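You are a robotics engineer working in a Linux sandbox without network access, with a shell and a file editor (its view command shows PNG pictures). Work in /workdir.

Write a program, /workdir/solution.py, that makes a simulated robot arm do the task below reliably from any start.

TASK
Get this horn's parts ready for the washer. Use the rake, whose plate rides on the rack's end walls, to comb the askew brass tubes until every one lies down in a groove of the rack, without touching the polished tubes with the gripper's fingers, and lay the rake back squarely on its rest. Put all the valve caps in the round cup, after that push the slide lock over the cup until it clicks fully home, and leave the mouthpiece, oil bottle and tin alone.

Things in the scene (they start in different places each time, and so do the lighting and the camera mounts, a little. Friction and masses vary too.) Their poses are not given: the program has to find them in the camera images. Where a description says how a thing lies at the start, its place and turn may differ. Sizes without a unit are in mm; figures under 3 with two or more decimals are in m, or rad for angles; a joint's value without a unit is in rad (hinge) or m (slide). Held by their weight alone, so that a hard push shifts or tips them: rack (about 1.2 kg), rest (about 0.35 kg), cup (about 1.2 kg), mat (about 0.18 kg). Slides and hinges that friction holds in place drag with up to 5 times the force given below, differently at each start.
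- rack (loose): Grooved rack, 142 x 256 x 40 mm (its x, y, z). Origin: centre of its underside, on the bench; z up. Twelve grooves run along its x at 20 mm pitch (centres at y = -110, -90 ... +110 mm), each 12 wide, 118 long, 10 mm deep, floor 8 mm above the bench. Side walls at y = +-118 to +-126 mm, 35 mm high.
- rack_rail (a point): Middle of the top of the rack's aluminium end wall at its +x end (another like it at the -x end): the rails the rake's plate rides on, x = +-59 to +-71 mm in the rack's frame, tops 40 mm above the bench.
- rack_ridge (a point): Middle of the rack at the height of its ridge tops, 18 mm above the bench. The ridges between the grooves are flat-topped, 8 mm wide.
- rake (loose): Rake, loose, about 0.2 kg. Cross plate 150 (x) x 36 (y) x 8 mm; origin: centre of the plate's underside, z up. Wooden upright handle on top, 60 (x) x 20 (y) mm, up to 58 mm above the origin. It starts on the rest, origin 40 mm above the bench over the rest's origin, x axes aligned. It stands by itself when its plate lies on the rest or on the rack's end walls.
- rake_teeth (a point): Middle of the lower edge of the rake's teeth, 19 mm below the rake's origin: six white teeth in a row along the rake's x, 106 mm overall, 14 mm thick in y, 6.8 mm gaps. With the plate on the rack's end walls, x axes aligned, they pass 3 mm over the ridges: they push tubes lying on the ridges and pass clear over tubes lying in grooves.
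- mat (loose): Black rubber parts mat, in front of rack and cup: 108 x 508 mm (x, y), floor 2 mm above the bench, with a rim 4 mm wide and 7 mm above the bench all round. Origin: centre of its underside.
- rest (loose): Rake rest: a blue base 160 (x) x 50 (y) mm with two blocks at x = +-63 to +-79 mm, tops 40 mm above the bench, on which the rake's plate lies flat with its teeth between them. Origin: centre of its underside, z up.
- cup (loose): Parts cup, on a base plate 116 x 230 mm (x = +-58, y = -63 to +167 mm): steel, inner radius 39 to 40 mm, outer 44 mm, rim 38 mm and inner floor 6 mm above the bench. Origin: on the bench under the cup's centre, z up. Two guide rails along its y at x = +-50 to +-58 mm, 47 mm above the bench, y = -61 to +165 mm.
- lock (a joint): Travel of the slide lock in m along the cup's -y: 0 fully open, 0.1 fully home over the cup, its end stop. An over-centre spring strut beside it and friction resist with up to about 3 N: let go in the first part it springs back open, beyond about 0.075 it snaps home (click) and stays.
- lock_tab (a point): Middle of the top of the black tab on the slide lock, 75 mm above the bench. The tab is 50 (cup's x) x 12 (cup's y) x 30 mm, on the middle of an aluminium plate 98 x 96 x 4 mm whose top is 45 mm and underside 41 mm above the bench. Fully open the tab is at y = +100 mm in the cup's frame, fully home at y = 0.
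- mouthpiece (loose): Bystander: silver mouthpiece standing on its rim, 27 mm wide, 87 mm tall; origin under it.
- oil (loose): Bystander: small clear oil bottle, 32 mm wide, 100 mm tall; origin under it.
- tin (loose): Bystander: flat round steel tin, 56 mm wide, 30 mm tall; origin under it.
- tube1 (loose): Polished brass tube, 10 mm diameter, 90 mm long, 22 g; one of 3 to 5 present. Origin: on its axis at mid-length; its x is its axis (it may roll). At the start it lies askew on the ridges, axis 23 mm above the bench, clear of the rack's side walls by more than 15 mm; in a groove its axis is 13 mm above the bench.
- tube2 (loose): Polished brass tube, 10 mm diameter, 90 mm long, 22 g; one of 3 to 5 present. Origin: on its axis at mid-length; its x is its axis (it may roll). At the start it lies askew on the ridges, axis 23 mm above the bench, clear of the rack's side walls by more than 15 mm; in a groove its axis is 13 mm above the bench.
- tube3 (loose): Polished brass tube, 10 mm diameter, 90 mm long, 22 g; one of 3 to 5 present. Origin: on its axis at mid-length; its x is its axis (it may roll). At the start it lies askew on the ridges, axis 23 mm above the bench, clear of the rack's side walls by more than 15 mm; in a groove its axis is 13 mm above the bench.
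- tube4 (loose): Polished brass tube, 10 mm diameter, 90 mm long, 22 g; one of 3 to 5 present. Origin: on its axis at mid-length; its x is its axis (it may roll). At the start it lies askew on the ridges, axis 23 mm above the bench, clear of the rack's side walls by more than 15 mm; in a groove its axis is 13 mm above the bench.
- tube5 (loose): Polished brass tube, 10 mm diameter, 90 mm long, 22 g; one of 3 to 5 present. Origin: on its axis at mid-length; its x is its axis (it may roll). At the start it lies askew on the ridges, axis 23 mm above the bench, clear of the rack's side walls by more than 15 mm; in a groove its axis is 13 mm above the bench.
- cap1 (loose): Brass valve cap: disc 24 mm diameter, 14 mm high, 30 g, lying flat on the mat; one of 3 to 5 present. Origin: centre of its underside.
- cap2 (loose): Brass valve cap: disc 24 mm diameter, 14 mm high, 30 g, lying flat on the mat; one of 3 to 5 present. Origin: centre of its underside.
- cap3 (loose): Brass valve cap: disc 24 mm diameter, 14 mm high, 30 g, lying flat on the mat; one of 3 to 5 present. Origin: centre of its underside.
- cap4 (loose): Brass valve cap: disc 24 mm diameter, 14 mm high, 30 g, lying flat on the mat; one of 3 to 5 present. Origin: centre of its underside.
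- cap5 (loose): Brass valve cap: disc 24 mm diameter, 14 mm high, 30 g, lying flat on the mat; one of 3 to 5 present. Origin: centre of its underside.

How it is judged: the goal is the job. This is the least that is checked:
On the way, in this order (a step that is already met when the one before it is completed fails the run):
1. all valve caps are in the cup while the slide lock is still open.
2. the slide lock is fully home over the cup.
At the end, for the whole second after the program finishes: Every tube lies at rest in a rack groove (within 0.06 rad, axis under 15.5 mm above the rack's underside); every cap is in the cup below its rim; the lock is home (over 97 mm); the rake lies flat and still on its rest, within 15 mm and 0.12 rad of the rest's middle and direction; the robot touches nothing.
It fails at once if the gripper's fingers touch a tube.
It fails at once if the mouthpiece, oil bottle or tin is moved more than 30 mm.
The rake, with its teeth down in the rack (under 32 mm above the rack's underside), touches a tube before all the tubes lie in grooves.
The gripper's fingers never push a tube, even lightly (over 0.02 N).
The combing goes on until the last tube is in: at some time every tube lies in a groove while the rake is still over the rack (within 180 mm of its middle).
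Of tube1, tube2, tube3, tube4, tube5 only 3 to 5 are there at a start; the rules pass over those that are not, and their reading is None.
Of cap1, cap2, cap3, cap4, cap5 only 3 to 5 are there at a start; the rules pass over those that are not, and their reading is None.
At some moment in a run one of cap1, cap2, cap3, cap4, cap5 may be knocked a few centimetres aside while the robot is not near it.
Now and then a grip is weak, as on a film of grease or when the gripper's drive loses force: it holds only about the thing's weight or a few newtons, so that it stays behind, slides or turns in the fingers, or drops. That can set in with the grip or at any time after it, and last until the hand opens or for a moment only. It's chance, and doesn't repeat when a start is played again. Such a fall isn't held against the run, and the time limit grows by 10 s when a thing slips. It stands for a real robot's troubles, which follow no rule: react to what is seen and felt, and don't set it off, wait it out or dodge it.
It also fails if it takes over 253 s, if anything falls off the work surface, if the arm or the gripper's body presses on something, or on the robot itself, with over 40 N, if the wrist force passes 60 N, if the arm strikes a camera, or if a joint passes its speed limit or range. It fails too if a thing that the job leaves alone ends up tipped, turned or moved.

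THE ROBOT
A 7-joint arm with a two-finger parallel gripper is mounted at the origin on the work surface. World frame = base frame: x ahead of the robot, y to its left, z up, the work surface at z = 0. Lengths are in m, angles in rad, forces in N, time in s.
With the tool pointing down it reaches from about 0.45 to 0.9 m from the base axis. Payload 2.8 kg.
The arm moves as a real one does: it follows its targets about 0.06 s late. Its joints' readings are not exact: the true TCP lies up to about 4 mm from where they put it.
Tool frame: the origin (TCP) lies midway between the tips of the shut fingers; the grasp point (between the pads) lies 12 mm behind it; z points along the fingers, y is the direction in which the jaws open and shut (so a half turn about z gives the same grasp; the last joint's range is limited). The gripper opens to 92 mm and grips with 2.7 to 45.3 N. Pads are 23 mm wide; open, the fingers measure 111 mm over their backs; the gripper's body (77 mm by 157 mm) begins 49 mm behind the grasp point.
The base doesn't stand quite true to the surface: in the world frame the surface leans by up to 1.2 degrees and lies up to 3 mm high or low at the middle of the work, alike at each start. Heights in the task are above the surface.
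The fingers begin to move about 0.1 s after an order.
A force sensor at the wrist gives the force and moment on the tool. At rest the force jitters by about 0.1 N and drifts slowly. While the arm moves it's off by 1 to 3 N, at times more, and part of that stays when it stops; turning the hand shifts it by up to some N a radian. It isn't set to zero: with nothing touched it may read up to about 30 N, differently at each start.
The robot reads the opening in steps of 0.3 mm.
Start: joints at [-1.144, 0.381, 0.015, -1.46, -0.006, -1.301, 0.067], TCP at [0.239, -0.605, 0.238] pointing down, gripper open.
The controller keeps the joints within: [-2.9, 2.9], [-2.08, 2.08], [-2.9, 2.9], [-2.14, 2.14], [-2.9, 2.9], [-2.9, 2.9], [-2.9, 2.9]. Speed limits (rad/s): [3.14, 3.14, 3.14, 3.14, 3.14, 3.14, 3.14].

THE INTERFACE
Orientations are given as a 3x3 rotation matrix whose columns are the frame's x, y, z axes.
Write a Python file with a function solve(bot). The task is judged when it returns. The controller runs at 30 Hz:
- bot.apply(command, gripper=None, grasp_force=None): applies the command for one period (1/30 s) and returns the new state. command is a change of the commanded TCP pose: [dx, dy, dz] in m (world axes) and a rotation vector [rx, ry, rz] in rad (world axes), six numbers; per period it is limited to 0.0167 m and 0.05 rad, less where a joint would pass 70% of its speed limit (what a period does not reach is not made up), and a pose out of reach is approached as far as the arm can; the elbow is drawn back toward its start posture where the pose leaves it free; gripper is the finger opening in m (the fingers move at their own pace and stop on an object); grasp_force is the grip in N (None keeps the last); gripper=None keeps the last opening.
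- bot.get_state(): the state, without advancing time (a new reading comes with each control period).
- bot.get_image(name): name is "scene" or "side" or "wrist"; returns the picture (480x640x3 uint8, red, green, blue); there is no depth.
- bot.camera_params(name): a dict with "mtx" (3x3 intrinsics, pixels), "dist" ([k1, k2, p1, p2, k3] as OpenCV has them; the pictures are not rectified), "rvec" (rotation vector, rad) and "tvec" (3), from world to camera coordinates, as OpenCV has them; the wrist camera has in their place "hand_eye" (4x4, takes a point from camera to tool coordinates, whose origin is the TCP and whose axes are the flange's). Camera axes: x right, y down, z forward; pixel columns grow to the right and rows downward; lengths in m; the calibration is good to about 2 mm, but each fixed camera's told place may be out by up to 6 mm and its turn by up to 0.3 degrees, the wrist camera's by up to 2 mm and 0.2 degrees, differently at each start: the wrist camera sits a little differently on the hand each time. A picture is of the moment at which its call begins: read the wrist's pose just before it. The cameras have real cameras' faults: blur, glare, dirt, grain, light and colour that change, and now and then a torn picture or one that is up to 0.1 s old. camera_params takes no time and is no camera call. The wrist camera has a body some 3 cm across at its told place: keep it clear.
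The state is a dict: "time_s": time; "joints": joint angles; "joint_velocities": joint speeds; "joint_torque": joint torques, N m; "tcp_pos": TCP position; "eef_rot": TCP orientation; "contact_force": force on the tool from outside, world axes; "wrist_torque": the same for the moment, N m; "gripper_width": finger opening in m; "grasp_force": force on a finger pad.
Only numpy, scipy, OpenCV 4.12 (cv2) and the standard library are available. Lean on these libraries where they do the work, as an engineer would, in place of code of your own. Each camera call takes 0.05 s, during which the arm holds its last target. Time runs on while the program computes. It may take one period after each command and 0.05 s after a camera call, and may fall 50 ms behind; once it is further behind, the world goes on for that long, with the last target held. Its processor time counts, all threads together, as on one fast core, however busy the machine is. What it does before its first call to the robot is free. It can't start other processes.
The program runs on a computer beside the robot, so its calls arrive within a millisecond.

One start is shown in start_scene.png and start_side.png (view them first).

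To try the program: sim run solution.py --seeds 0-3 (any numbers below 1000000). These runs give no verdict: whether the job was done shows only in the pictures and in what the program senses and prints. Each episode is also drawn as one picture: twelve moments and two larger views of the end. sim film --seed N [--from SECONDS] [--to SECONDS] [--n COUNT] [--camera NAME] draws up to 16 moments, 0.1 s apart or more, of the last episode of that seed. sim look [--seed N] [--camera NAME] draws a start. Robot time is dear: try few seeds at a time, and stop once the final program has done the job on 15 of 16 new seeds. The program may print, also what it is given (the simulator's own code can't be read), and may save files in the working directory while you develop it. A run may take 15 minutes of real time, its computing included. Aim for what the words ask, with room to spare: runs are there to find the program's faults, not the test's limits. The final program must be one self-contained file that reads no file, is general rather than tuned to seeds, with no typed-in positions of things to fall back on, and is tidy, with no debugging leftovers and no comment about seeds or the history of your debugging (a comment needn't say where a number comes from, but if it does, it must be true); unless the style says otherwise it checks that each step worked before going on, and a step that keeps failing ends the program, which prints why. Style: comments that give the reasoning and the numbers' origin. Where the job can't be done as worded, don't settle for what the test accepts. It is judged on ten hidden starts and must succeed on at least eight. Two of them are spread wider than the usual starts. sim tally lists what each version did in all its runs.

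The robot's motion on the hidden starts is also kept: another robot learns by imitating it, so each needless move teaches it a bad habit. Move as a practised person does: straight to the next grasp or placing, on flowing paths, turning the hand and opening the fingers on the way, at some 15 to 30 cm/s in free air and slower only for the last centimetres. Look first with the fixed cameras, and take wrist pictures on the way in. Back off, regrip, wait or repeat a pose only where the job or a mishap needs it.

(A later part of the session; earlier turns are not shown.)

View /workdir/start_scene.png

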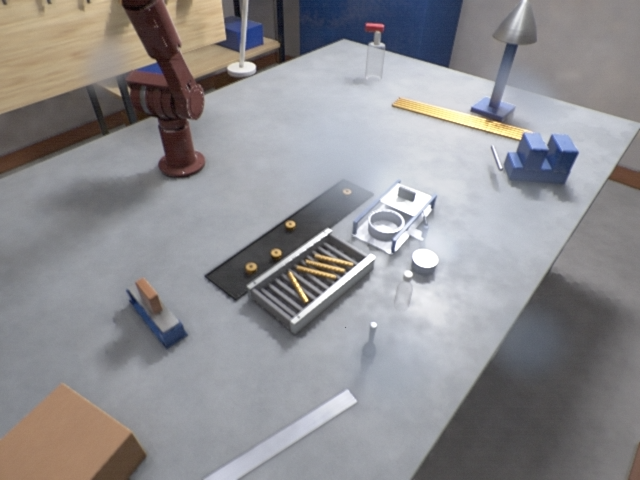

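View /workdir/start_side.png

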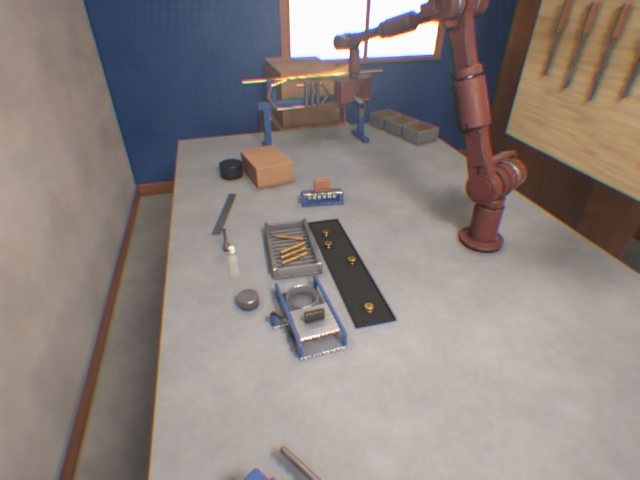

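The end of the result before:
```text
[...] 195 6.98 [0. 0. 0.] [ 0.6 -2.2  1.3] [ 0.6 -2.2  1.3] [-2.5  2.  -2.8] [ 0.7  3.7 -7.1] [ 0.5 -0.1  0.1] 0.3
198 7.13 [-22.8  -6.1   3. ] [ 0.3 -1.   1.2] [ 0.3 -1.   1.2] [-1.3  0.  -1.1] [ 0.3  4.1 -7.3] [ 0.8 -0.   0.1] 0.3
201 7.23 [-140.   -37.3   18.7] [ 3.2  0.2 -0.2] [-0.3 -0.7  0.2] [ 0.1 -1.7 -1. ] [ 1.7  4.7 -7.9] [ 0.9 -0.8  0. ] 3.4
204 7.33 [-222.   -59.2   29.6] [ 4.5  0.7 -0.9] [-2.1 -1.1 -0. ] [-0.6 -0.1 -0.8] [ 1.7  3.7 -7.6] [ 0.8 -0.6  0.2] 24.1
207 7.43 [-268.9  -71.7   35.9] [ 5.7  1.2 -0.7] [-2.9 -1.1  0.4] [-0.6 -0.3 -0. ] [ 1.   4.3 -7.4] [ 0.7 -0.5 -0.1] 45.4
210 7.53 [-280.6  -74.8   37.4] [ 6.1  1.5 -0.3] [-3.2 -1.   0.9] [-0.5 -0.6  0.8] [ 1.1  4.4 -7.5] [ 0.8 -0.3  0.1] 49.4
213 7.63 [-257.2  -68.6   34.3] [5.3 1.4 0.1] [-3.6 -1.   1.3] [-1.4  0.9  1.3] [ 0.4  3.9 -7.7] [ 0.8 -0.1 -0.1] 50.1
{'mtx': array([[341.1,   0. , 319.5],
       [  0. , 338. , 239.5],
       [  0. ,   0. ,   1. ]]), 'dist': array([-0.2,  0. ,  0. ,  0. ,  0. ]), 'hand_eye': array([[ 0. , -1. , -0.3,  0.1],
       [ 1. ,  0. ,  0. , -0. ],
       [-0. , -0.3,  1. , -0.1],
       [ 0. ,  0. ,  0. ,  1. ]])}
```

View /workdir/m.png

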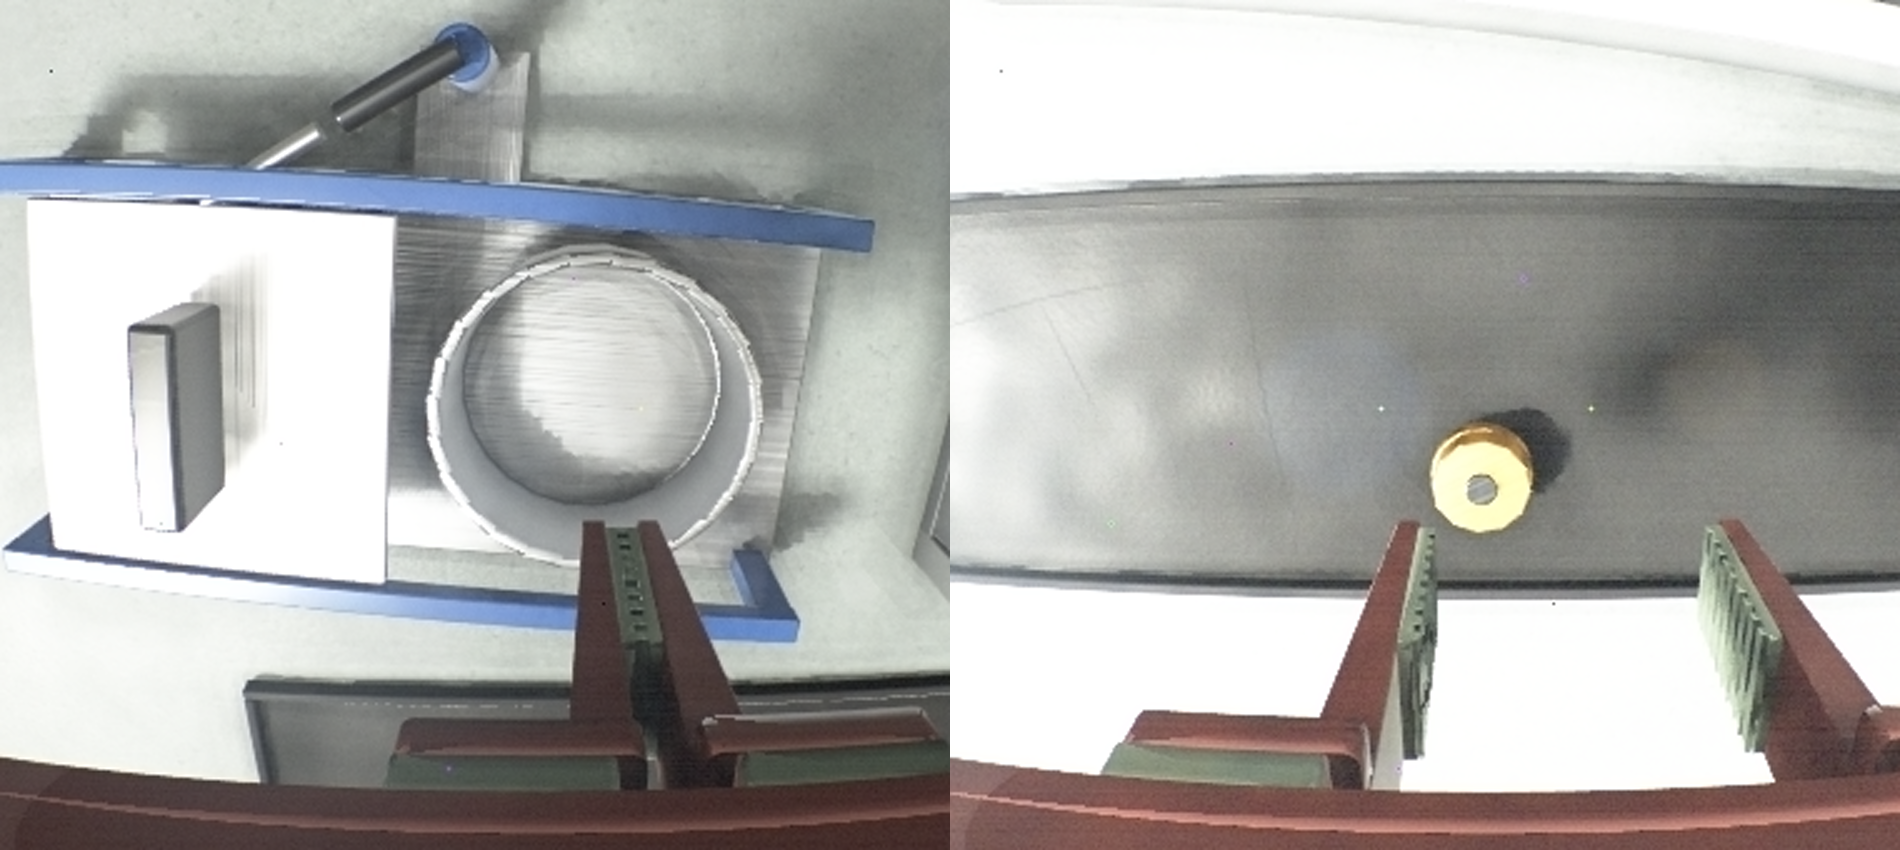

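```bash
cd /workdir; cat > p1.py <<'E'
import cv2
import numpy as np
from scipy.spatial.transform import Rotation

cv2.setNumThreads(1)

MM = 0.001
DT = 1 / 30


class Failure(Exception):
    """A step that keeps failing; the message says why."""


# ---------------------------------------------------------------- frames

def frame(x=0., y=0., z=0., yaw=0., pitch=0., roll=0.):
    """4x4 transform of a pose (x, y, z, yaw[, pitch, roll])."""
    T = np.eye(4)
    T[:3, :3] = Rotation.from_euler("ZYX", [yaw, pitch, roll]).as_matrix()
    T[:3, 3] = x, y, z
    return T


def pose_of(T):
    return np.r_[T[:3, 3], Rotation.from_matrix(T[:3, :3]).as_euler("ZYX")]


def moved(T, points):
    return np.asarray(points) @ T[:3, :3].T + T[:3, 3]


inv = np.linalg.inv

# All work is done in the bench's frame. Its lean and height against the base are alike at
# each start; these come from touching the bench with the shut fingers.
BENCH = frame(z=5.6 * MM, pitch=0.0066, roll=-0.006)
# The "hand" frame is the tool frame turned over, so that a hand pointing down is level.
FLIP = np.diag([1., -1., -1., 1.])


# ---------------------------------------------------------------- shapes (mm, from the task)

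def box(x0, x1, y0, y1, z0, z1):
    return np.sort([[x0, y0, z0], [x1, y1, z1]], axis=0) * MM


def hidden(points, eye, boxes):
    """Which points does one of the boxes hide from the eye? (slab test)"""
    if not len(boxes):
        return np.zeros(len(points), bool)
    boxes = np.asarray(boxes) + np.array([[0.3], [-0.3]]) * MM  # a box doesn't hide its own rim
    t = (boxes[:, :, None] - eye) / (points - eye + 1e-9)
    enter = np.minimum(t[:, 0], t[:, 1]).max(-1)
    leave = np.maximum(t[:, 0], t[:, 1]).min(-1)
    return ((enter < leave) & (enter < 1) & (leave > 0)).any(0)


class Shape:
    """Points along the edges of some boxes and level rings, with the edges' directions."""

    def __init__(self, boxes=(), rings=(), spacing=8):
        self.boxes, points, along = list(boxes), [], []
        for lo, hi in self.boxes:
            for a in range(3):
                n = int((hi[a] - lo[a]) / (spacing * MM) + 0.3)
                for corner in ((0, 0), (0, 1), (1, 0), (1, 1)):
                    p = np.tile(np.where(np.insert(corner, a, 0), hi, lo), (n, 1))
                    p[:, a] += (np.arange(n) + 0.5) / max(n, 1) * (hi[a] - lo[a])
                    points.append(p)
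                    along.append(np.tile(np.eye(3)[a], (n, 1)))
        for radius, z, n in rings:
            a = np.arange(n) * 2 * np.pi / n
            points.append(np.c_[radius * np.cos(a), radius * np.sin(a), np.full(n, z)] * MM)
            along.append(np.c_[-np.sin(a), np.cos(a), np.zeros(n)])
        self.points, self.along = np.vstack(points), np.vstack(along)


GROOVES = np.arange(-110, 111, 20) * MM
RACK = Shape([box(59 * s, 71 * s, -128, 128, 0, 40) for s in (1, -1)]
             + [box(-59, 59, 118 * s, 126 * s, 0, 35) for s in (1, -1)], spacing=5)
RIDGES = [box(-59, 59, y - 4, y + 4, 0, 18) for y in range(-100, 101, 20)]
HANDLE = box(-30, 30, -10, 10, 8, 58)
RAKE_BOXES = [box(-75, 75, -18, 18, 0, 8), HANDLE]
REST_BOXES = [box(-80, 80, -25, 25, 0, 6)] + [box(63 * s, 79 * s, -25, 25, 6, 40) for s in (1, -1)]
RAKE = Shape(RAKE_BOXES, spacing=4)
REST = Shape(REST_BOXES, spacing=4)
RAKE_ON_REST = Shape(REST_BOXES + [b + [0, 0, 40 * MM] for b in RAKE_BOXES], spacing=6)
LOCK_BOXES = [box(-49, 49, -48, 48, 41, 45), box(-25, 25, -6, 6, 45, 75)]
LOCK = Shape(LOCK_BOXES, spacing=4)
CUP = Shape([box(50 * s, 58 * s, -61, 165, 39, 47) for s in (1, -1)]
            + [b + [0, 100 * MM, 0] for b in LOCK_BOXES],
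            rings=[(39.5, 38, 40), (44, 38, 40)], spacing=7)
MAT = Shape([box(-54, 54, -254, 254, 0, 7)], spacing=10)
CAP = Shape(rings=[(12, 14, 24)])


def hand_boxes(width):
    """The gripper's fingers and body in the hand frame, a little oversize."""
    w = width / MM / 2
    return [box(-41, 41, -85, 85, 58, 130)] + [
        b for s in (1, -1) for b in (box(-14, 14, s * (w - 2), s * (w + 13), -2, 60),
                                     box(-22, 22, s * (w - 2), s * (w + 48), 44, 60))]


# ---------------------------------------------------------------- pictures

def sample(image, uv):
    """Bilinear values of an image at pixel positions of any shape; zero outside it."""
    flat = np.ascontiguousarray(uv.reshape(-1, uv.shape[-2], 2), np.float32)
    return cv2.remap(image, flat, None, cv2.INTER_LINEAR).reshape(uv.shape[:-1] + image.shape[2:])


class View:
    """One picture, with the camera's place and what stood in front of it."""

    def __init__(self, image, params, camera, screens=()):
        self.image, self.K, self.dist = image, params["mtx"], params["dist"]
        self.to_camera, self.eye = inv(camera), camera[:3, 3]
        self.screens = list(screens)  # (frame, boxes)
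        self.edge_maps = {}

    def project(self, points):
        p = moved(self.to_camera, points).astype(np.float32)
        depth = np.maximum(p[..., 2], 0.01)
        x, y = p[..., 0] / depth, p[..., 1] / depth
        k1, k2, p1, p2, k3 = map(float, self.dist)
        r2 = np.minimum(x * x + y * y, 2.5)  # the lens model means nothing far outside the picture
        k = 1 + r2 * (k1 + r2 * (k2 + r2 * k3))
        uv = np.stack([x * k + 2 * p1 * x * y + p2 * (r2 + 2 * x * x),
                       y * k + 2 * p2 * x * y + p1 * (r2 + 2 * y * y)], -1)
        return uv * np.float32(np.diag(self.K)[:2]) + np.float32(self.K[:2, 2])

    def sees(self, points):
        uv = self.project(points)
        ok = ((uv > 3) & (uv < np.array(self.image.shape[1::-1]) - 4)).all(-1)
        for T, boxes in self.screens:
            ok &= ~hidden(moved(inv(T), points), moved(inv(T), self.eye), boxes)
        return ok

    def edges(self, blur):
        """Edge strength (0 to 1) and direction as a doubled-angle vector.

        Doubling the angle drops the edge's sign, which glare often reverses, and lets
        clutter of mixed directions cancel. The strength saturates, so that a faint edge
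        counts nearly as much as a glaring one."""
        if not self.edge_maps:
            smooth = cv2.GaussianBlur(self.image.astype(np.float32), (5, 5), 0.8)
            gx = cv2.Sobel(smooth, -1, 1, 0, scale=1 / 8)
            gy = cv2.Sobel(smooth, -1, 0, 1, scale=1 / 8)
            mean = np.full((1, 3), 1 / 3, np.float32)
            c, s = cv2.transform(gx * gx - gy * gy, mean), cv2.transform(2 * gx * gy, mean)
            size = np.sqrt(cv2.magnitude(c, s)) + 1e-3
            gain = 1 / (size * (size + 12))  # half strength at 12 grey levels a pixel
            self.edge_maps[0] = cv2.merge([c * gain, s * gain])
        if blur not in self.edge_maps:
            self.edge_maps[blur] = cv2.GaussianBlur(self.edge_maps[0], (0, 0), blur)
        return self.edge_maps[blur]

    def plan(self, T, xs, ys):
        """The picture laid onto the xy plane of T; rows run along y."""
        x, y = np.meshgrid(xs, ys)
        return sample(self.image, self.project(moved(T, np.dstack([x, y, 0 * x])))).astype(np.float32)


def fit(shape, views, start, reach, step):
    """Shift and turn `start` until the shape's edges lie on the pictures' edges.

    `reach` is how far to search along and about the shape's own axes (x, y, z, yaw, pitch,
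    roll), `step` the first grid's pitch in m. Returns the frame and the mean edge strength.
    A full grid comes first, since the rack's many parallel edges give false local bests."""
    reach = np.r_[reach, np.zeros(6 - len(reach))]
    radius = np.linalg.norm(shape.points - shape.points.mean(0), axis=1).max()
    unit = np.r_[1, 1, 2, np.full(3, 1.5 / radius)]  # moves that shift the edges about alike
    seen = []
    for view in views:
        ok = view.sees(moved(start, shape.points))
        ok &= ~hidden(shape.points, moved(inv(start), view.eye), shape.boxes)
        if ok.sum() >= 8:
            seen.append((view, shape.points[ok], shape.along[ok]))
    if not seen:
        return start, 0.
    T, half = start, np.ceil(reach / (unit * step)).astype(int)
    while True:
        axes = [np.arange(-n, n + 1) * u * step for n, u in zip(half, unit)]
        grid = np.stack(np.meshgrid(*axes, indexing="ij"), -1).reshape(-1, 6)
        score = np.zeros(len(grid))
        for view, p, along in seen:
            thin = slice(None, None, 1 + len(p) * len(grid) // 400000)  # bounds the computing time
            p, along = p[thin], along[thin]
            # The moves are small, so the pixels shift linearly with them.
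            flows = [np.tile(e, (len(p), 1)) for e in np.eye(3)]
            flows += [np.cross(e, p) for e in np.eye(3)[::-1]] + [along]
            uv = view.project(moved(T, p))
            flow = (view.project(moved(T, p + np.array(flows) * MM)) - uv) / MM
            angle = 2 * np.arctan2(flow[6, :, 1], flow[6, :, 0])
            normal = -np.c_[np.cos(angle), np.sin(angle)]
            pixels = step * np.median(np.linalg.norm(flow[:2], axis=2))
            shifted = uv.ravel() + np.float32(grid) @ np.float32(flow[:6]).reshape(6, -1)
            found = sample(view.edges(int(pixels / 2.5)), shifted.reshape(len(grid), -1, 2))
            score += found.reshape(len(grid), -1) @ np.float32(normal.ravel()) / len(p)
        best = grid[score.argmax()]
        T = T @ frame(*best)
        if step < 0.3 * MM:
            return T, score.max() / len(seen)
        step, half = step * 0.6, (reach > 0).astype(int)


def colours(plan, white):
    """Brassiness and blueness of a picture, in which `white` is neutral."""
    rgb = cv2.GaussianBlur(plan, (3, 3), 0) * np.float32(white.mean() / white)
    r, g, b = cv2.split(rgb)
    level = np.maximum(r, b) + 25  # damps the grain in dark places
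    return np.clip((r - b) / level * 3, 0, 1), np.clip((b - r) / level * 3, 0, 1)


def best_match(feature, xs, ys, rectangles, yaws):
    """Where a set of rectangles (x0, x1, y0, y1 in mm, weight) best covers a feature map."""
    cell = (xs[1] - xs[0]) / MM
    n = int(max(np.hypot(np.abs(r[:2]).max(), np.abs(r[2:4]).max()) for r in rectangles) / cell) + 1
    u, v = np.meshgrid(*[np.arange(-n, n + 1) * cell] * 2)
    best = (-np.inf,)
    for yaw in yaws:
        x, y = np.cos(yaw) * u + np.sin(yaw) * v, np.cos(yaw) * v - np.sin(yaw) * u
        kernel = 0
        for x0, x1, y0, y1, weight in rectangles:
            inside = (x >= x0) & (x <= x1) & (y >= y0) & (y <= y1)
            kernel = kernel + inside * weight / inside.sum()
        _, top, _, (i, j) = cv2.minMaxLoc(cv2.filter2D(feature, -1, np.float32(kernel)))
        best = max(best, (top, xs[i], ys[j], yaw))
    return frame(best[1], best[2], 0, best[3])


def survey(views):
    """Find the rest, rack, cup and mat in the fixed cameras' pictures, to about 1 cm.

    Colour gives each a first place in plan views of the bench within the arm's reach;
    the edge fit then settles place and turn."""
    xs, ys = np.arange(0.25, 0.9, 0.006), np.arange(-0.6, 0.6, 0.006)
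    yaws = np.arange(-0.8, 0.81, 0.1)

    def features(z):
        out = []
        for view in views:
            plan = view.plan(frame(z=z), xs, ys)
            white = np.median(plan[::3, ::3].reshape(-1, 3), axis=0)  # mostly the grey bench
            dark = np.clip(1 - plan.mean(2) / white.mean(), 0, 0.5) * (plan.sum(2) > 0)
            out.append(colours(plan, white) + (dark,))
        return np.array(out)

    low, high, grip = features(15 * MM), features(43 * MM), features(75 * MM)
    mat = best_match(low[:, 2].mean(0), xs, ys, [(-54, 54, -254, 254, 2), (-75, 75, -275, 275, -1.5)], yaws[4:-4] )
    mat, _ = fit(MAT, views, mat, (0.015, 0.025, 0, 0.07), 4 * MM)
    cup = best_match(high[:, 1].mean(0), xs, ys, [(48, 60, -61, 165, 1), (-60, -48, -61, 165, 1),
                                                  (-35, 35, -61, 165, -2)], yaws)
    cup, _ = fit(CUP, views, cup, (0.015, 0.03, 0, 0.1), 4 * MM)
    # Only the rake's wooden handle stands over something blue.
    blue = cv2.blur(low[:, 1].mean(0), (9, 9))
    rest = best_match(blue * grip[:, 0].mean(0), xs, ys, [(-30, 30, -15, 15, 1)], [0])
    near = np.hypot(*np.meshgrid(xs - rest[0, 3], ys - rest[1, 3])) < 0.11
    rest = best_match((low[:, 1].mean(0) + grip[:, 0].min(0)) * near, xs, ys, [(-80, 80, -25, 25, 1)], yaws)
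    rest, _ = fit(RAKE_ON_REST, views, rest, (0.025, 0.025, 0, 0.25), 4 * MM)
    # The tubes are the brass that both cameras agree on, away from the rake.
    rack = best_match(low[:, 0].min(0) * ~near, xs, ys, [(-45, 45, -95, 95, 1)], [0])
    rack, _ = max((fit(RACK, views, rack @ frame(yaw=yaw), (0.025, 0.05, 0, 0.1), 5 * MM)
                   for yaw in (-0.4, -0.2, 0, 0.2, 0.4)), key=lambda found: found[1])
    return rest, rack, cup, mat
E
cat > t1.py <<'E'
exec(open('p1.py').read())
import pickle,glob,time
def fixed(D,n,k=0):
    p=D[n][0];T=np.eye(4);T[:3,:3]=cv2.Rodrigues(p['rvec'])[0];T[:3,3]=p['tvec']
    return View(D[n][1][k],p,inv(BENCH)@inv(T))
def draw(v,items,sc=2):
    im=cv2.resize(v.image[...,::-1],None,fx=sc,fy=sc,interpolation=cv2.INTER_CUBIC)
    for sh,T in items:
        ok=v.sees(moved(T,sh.points))&~hidden(sh.points,moved(inv(T),v.eye),sh.boxes)
        for u in v.project(moved(T,sh.points[ok])): cv2.circle(im,tuple(np.round((u+.5)*sc-.5).astype(int)),1,(255,0,255),-1)
    return im
def wv(D,k):
    s,im=D['w'][k];T=np.eye(4);T[:3,:3]=s['eef_rot'];T[:3,3]=s['tcp_pos'];T=inv(BENCH)@T
    return View(im,D['wp'],T@D['wp']['hand_eye'],[(T@FLIP,hand_boxes(s['gripper_width']))])
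np.set_printoptions(precision=1,suppress=True,linewidth=170)
if __name__=='__main__':
  o=[]
  for f in sorted(glob.glob('f/*')):
    D=pickle.load(open(f,'rb'));vs=[fixed(D,n) for n in('scene','side')]
    t=time.process_time();r=survey(vs);t=time.process_time()-t
    print('%.2f'%t,*[pose_of(T)[[0,1,3]]*1e3 for T in r])
    o.append(draw(vs[0],zip((RAKE_ON_REST,RACK,CUP,MAT),r),2)[260:800,300:960])
  for k in (0,1): cv2.imwrite(f'm{k}.png',np.vstack([np.hstack(o[10*k:][i:i+3]) for i in (0,3,6)]))
  D=pickle.load(open('d/s_1.pkl','rb'));r=survey([fixed(D,n) for n in('scene','side')]);print(*[pose_of(T)[:4]*1e3 for T in r])
  o=[]
  for k in range(6):
    v=wv(D,k);it=[]
    for sh,T in zip((RAKE_ON_REST,RACK,CUP,MAT),r):
        t=time.process_time();T2,sc=fit(sh,[v],T,(.012,.012,.003,.06),2.5*MM);print(k,pose_of(T2)[:4]*1e3,'%.2f %.3f'%(sc,time.process_time()-t));it.append((sh,T2))
    o.append(draw(v,it)[100:800])
  cv2.imwrite('m.png',np.vstack([np.hstack(o[i:i+2]) for i in (0,2,4)]))
E
OMP_NUM_THREADS=1 python3 t1.py
```

View /workdir/m0.png

View /workdir/m.png

```text
0.28 [ 486.8 -376.6 -184. ] [ 588.7 -627.   258.8] [605.8 103.7 -10.1] [460.3 -35.3  11.5]
0.27 [ 409.3 -375.  -254.6] [ 582.2 -628.3  225.6] [592.4 106.2  47.7] [438.  -38.4  -2.3]
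0.28 [ 542.  -316.8 -302.1] [ 583.3 -651.5  132.2] [613.7 198.  -30.2] [473.5  50.3   6.4]
0.21 [ 432.8 -334.9  -73.6] [ 590.9 -660.2  154.2] [ 635.7  205.9 -114.5] [478.7  49.1   0.7]
0.20 [ 619.2 -264.2 -246.8] [ 606.8    9.9 -122.8] [595.5 268.4 -57.4] [446.  113.6  -5.2]
0.21 [ 407.7 -248.2 -261.1] [ 599.4 -647.5   98.3] [611.3 279.3 -26.7] [472.5 128.1   6.3]
0.26 [ 414.4 -283.9  -73. ] [ 585.4 -626.1   94.1] [ 593.5  252.1 -103.5] [452.5  89.8   8.3]
0.31 [ 503.9 -310.8 -102.1] [ 658.4 -632.3  563.4] [640.1 187.6  45. ] [493.9  34.7  -0. ]
0.28 [ 483.6 -418.5 -247.4] [ 612.3 -623.1   86. ] [628.  216.   73.2] [475.7  61.1  -1.8]
0.27 [ 494.4 -346.6 -295.1] [ 596.1 -626.8   95.5] [610.5 161.1  -2.1] [465.3  22.8  -4.5]
0.28 [ 464.1 -368.2 -159.4] [621.2 -60.3 -24.7] [609.7 206.6  35.7] [470.6  41.1  -0.7]
0.29 [ 397.2 -253.1 -148.4] [ 584.9 -645.5   93.9] [562.2 270.2 -31.8] [416.5 107.4   4.3]
0.28 [ 480.1 -370.8   10.6] [ 609.3 -657.1   53.7] [631.  121.8 -10.9] [483.9 -22.3  -1.9]
0.27 [ 441.8 -353.8 -293.7] [ 585.  -630.7   22. ] [636.  197.3  55. ] [486.5  48.    1.2]
0.21 [ 471.2 -401.2  -41.8] [ 605.9 -659.1   97.9] [618.6 181.1 -30.9] [463.3  23.3   1.2]
0.23 [ 577.3 -311.8   29.3] [ 563.  -654.9 -149.4] [571.6 316.9  74.4] [430.1 165.4   2. ]
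0.23 [ 396.8 -405.5 -166.9] [ 600.5 -661.1   38.5] [613.3 268.8  55. ] [460.8 105.5  -0. ]
0.22 [ 485.8 -332.7   35.6] [ 599.8 -655.3  106.1] [627.  225.3  38. ] [495.8  72.    2. ]
0.22 [ 454.1 -351.3   16.8] [ 588.5 -661.3  134.2] [592.9 113.9  75.8] [440.5 -42.1   0.7]
0.22 [ 585.1 -380.5   74.4] [ 581.4 -598.4 -245.1] [647.7 119.4  39.2] [499.4 -17.5  -3.1]
[ 526.4 -299.7    0.   -28.5] [ 590.1 -659.     0.    77.6] [611.7 247.1   0.  -83.9] [448.  111.9   0.   -2.7]
0 [ 522.7 -302.    -0.1  -21.6] 0.43 0.015
0 [ 601.3 -671.3   -6.2   70.7] 0.07 0.009
0 [611.7 247.1   0.  -83.9] 0.00 0.001
0 [440.8 103.5  -3.3   5.4] 0.61 0.006
1 [ 523.  -302.1    1.8  -12.9] 0.39 0.015
1 [ 605.9 -655.6   -0.6  154.5] 0.12 0.007
1 [611.7 247.1   0.  -83.9] 0.00 0.001
1 [438.1 109.8  -6.5   3.6] 0.62 0.005
2 [ 522.6 -304.1   -2.7  -33.2] 0.39 0.015
2 [ 590.1 -659.     0.    77.6] 0.00 0.001
2 [611.7 247.1   0.  -83.9] 0.00 0.001
2 [445.4 117.5   4.7  10.6] 0.73 0.003
3 [ 521.6 -305.8   -3.9  -59.2] 0.39 0.011
3 [ 590.1 -659.     0.    77.6] 0.00 0.001
3 [606.1 237.7   0.4 -81.5] 0.40 0.007
3 [448.  111.9   0.   -2.7] 0.00 0.000
4 [ 526.4 -299.7    0.   -28.5] 0.00 0.001
4 [ 590.1 -659.     0.    77.6] 0.00 0.001
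4 [607.  239.   -3.8 -79.9] 0.44 0.016
4 [448.  111.9   0.   -2.7] 0.00 0.001
5 [ 526.4 -299.7    0.   -28.5] 0.00 0.001
5 [ 590.1 -659.     0.    77.6] 0.00 0.001
5 [607.1 238.4  -1.4 -79.9] 0.50 0.016
5 [448.  111.9   0.   -2.7] 0.00 0.001
```

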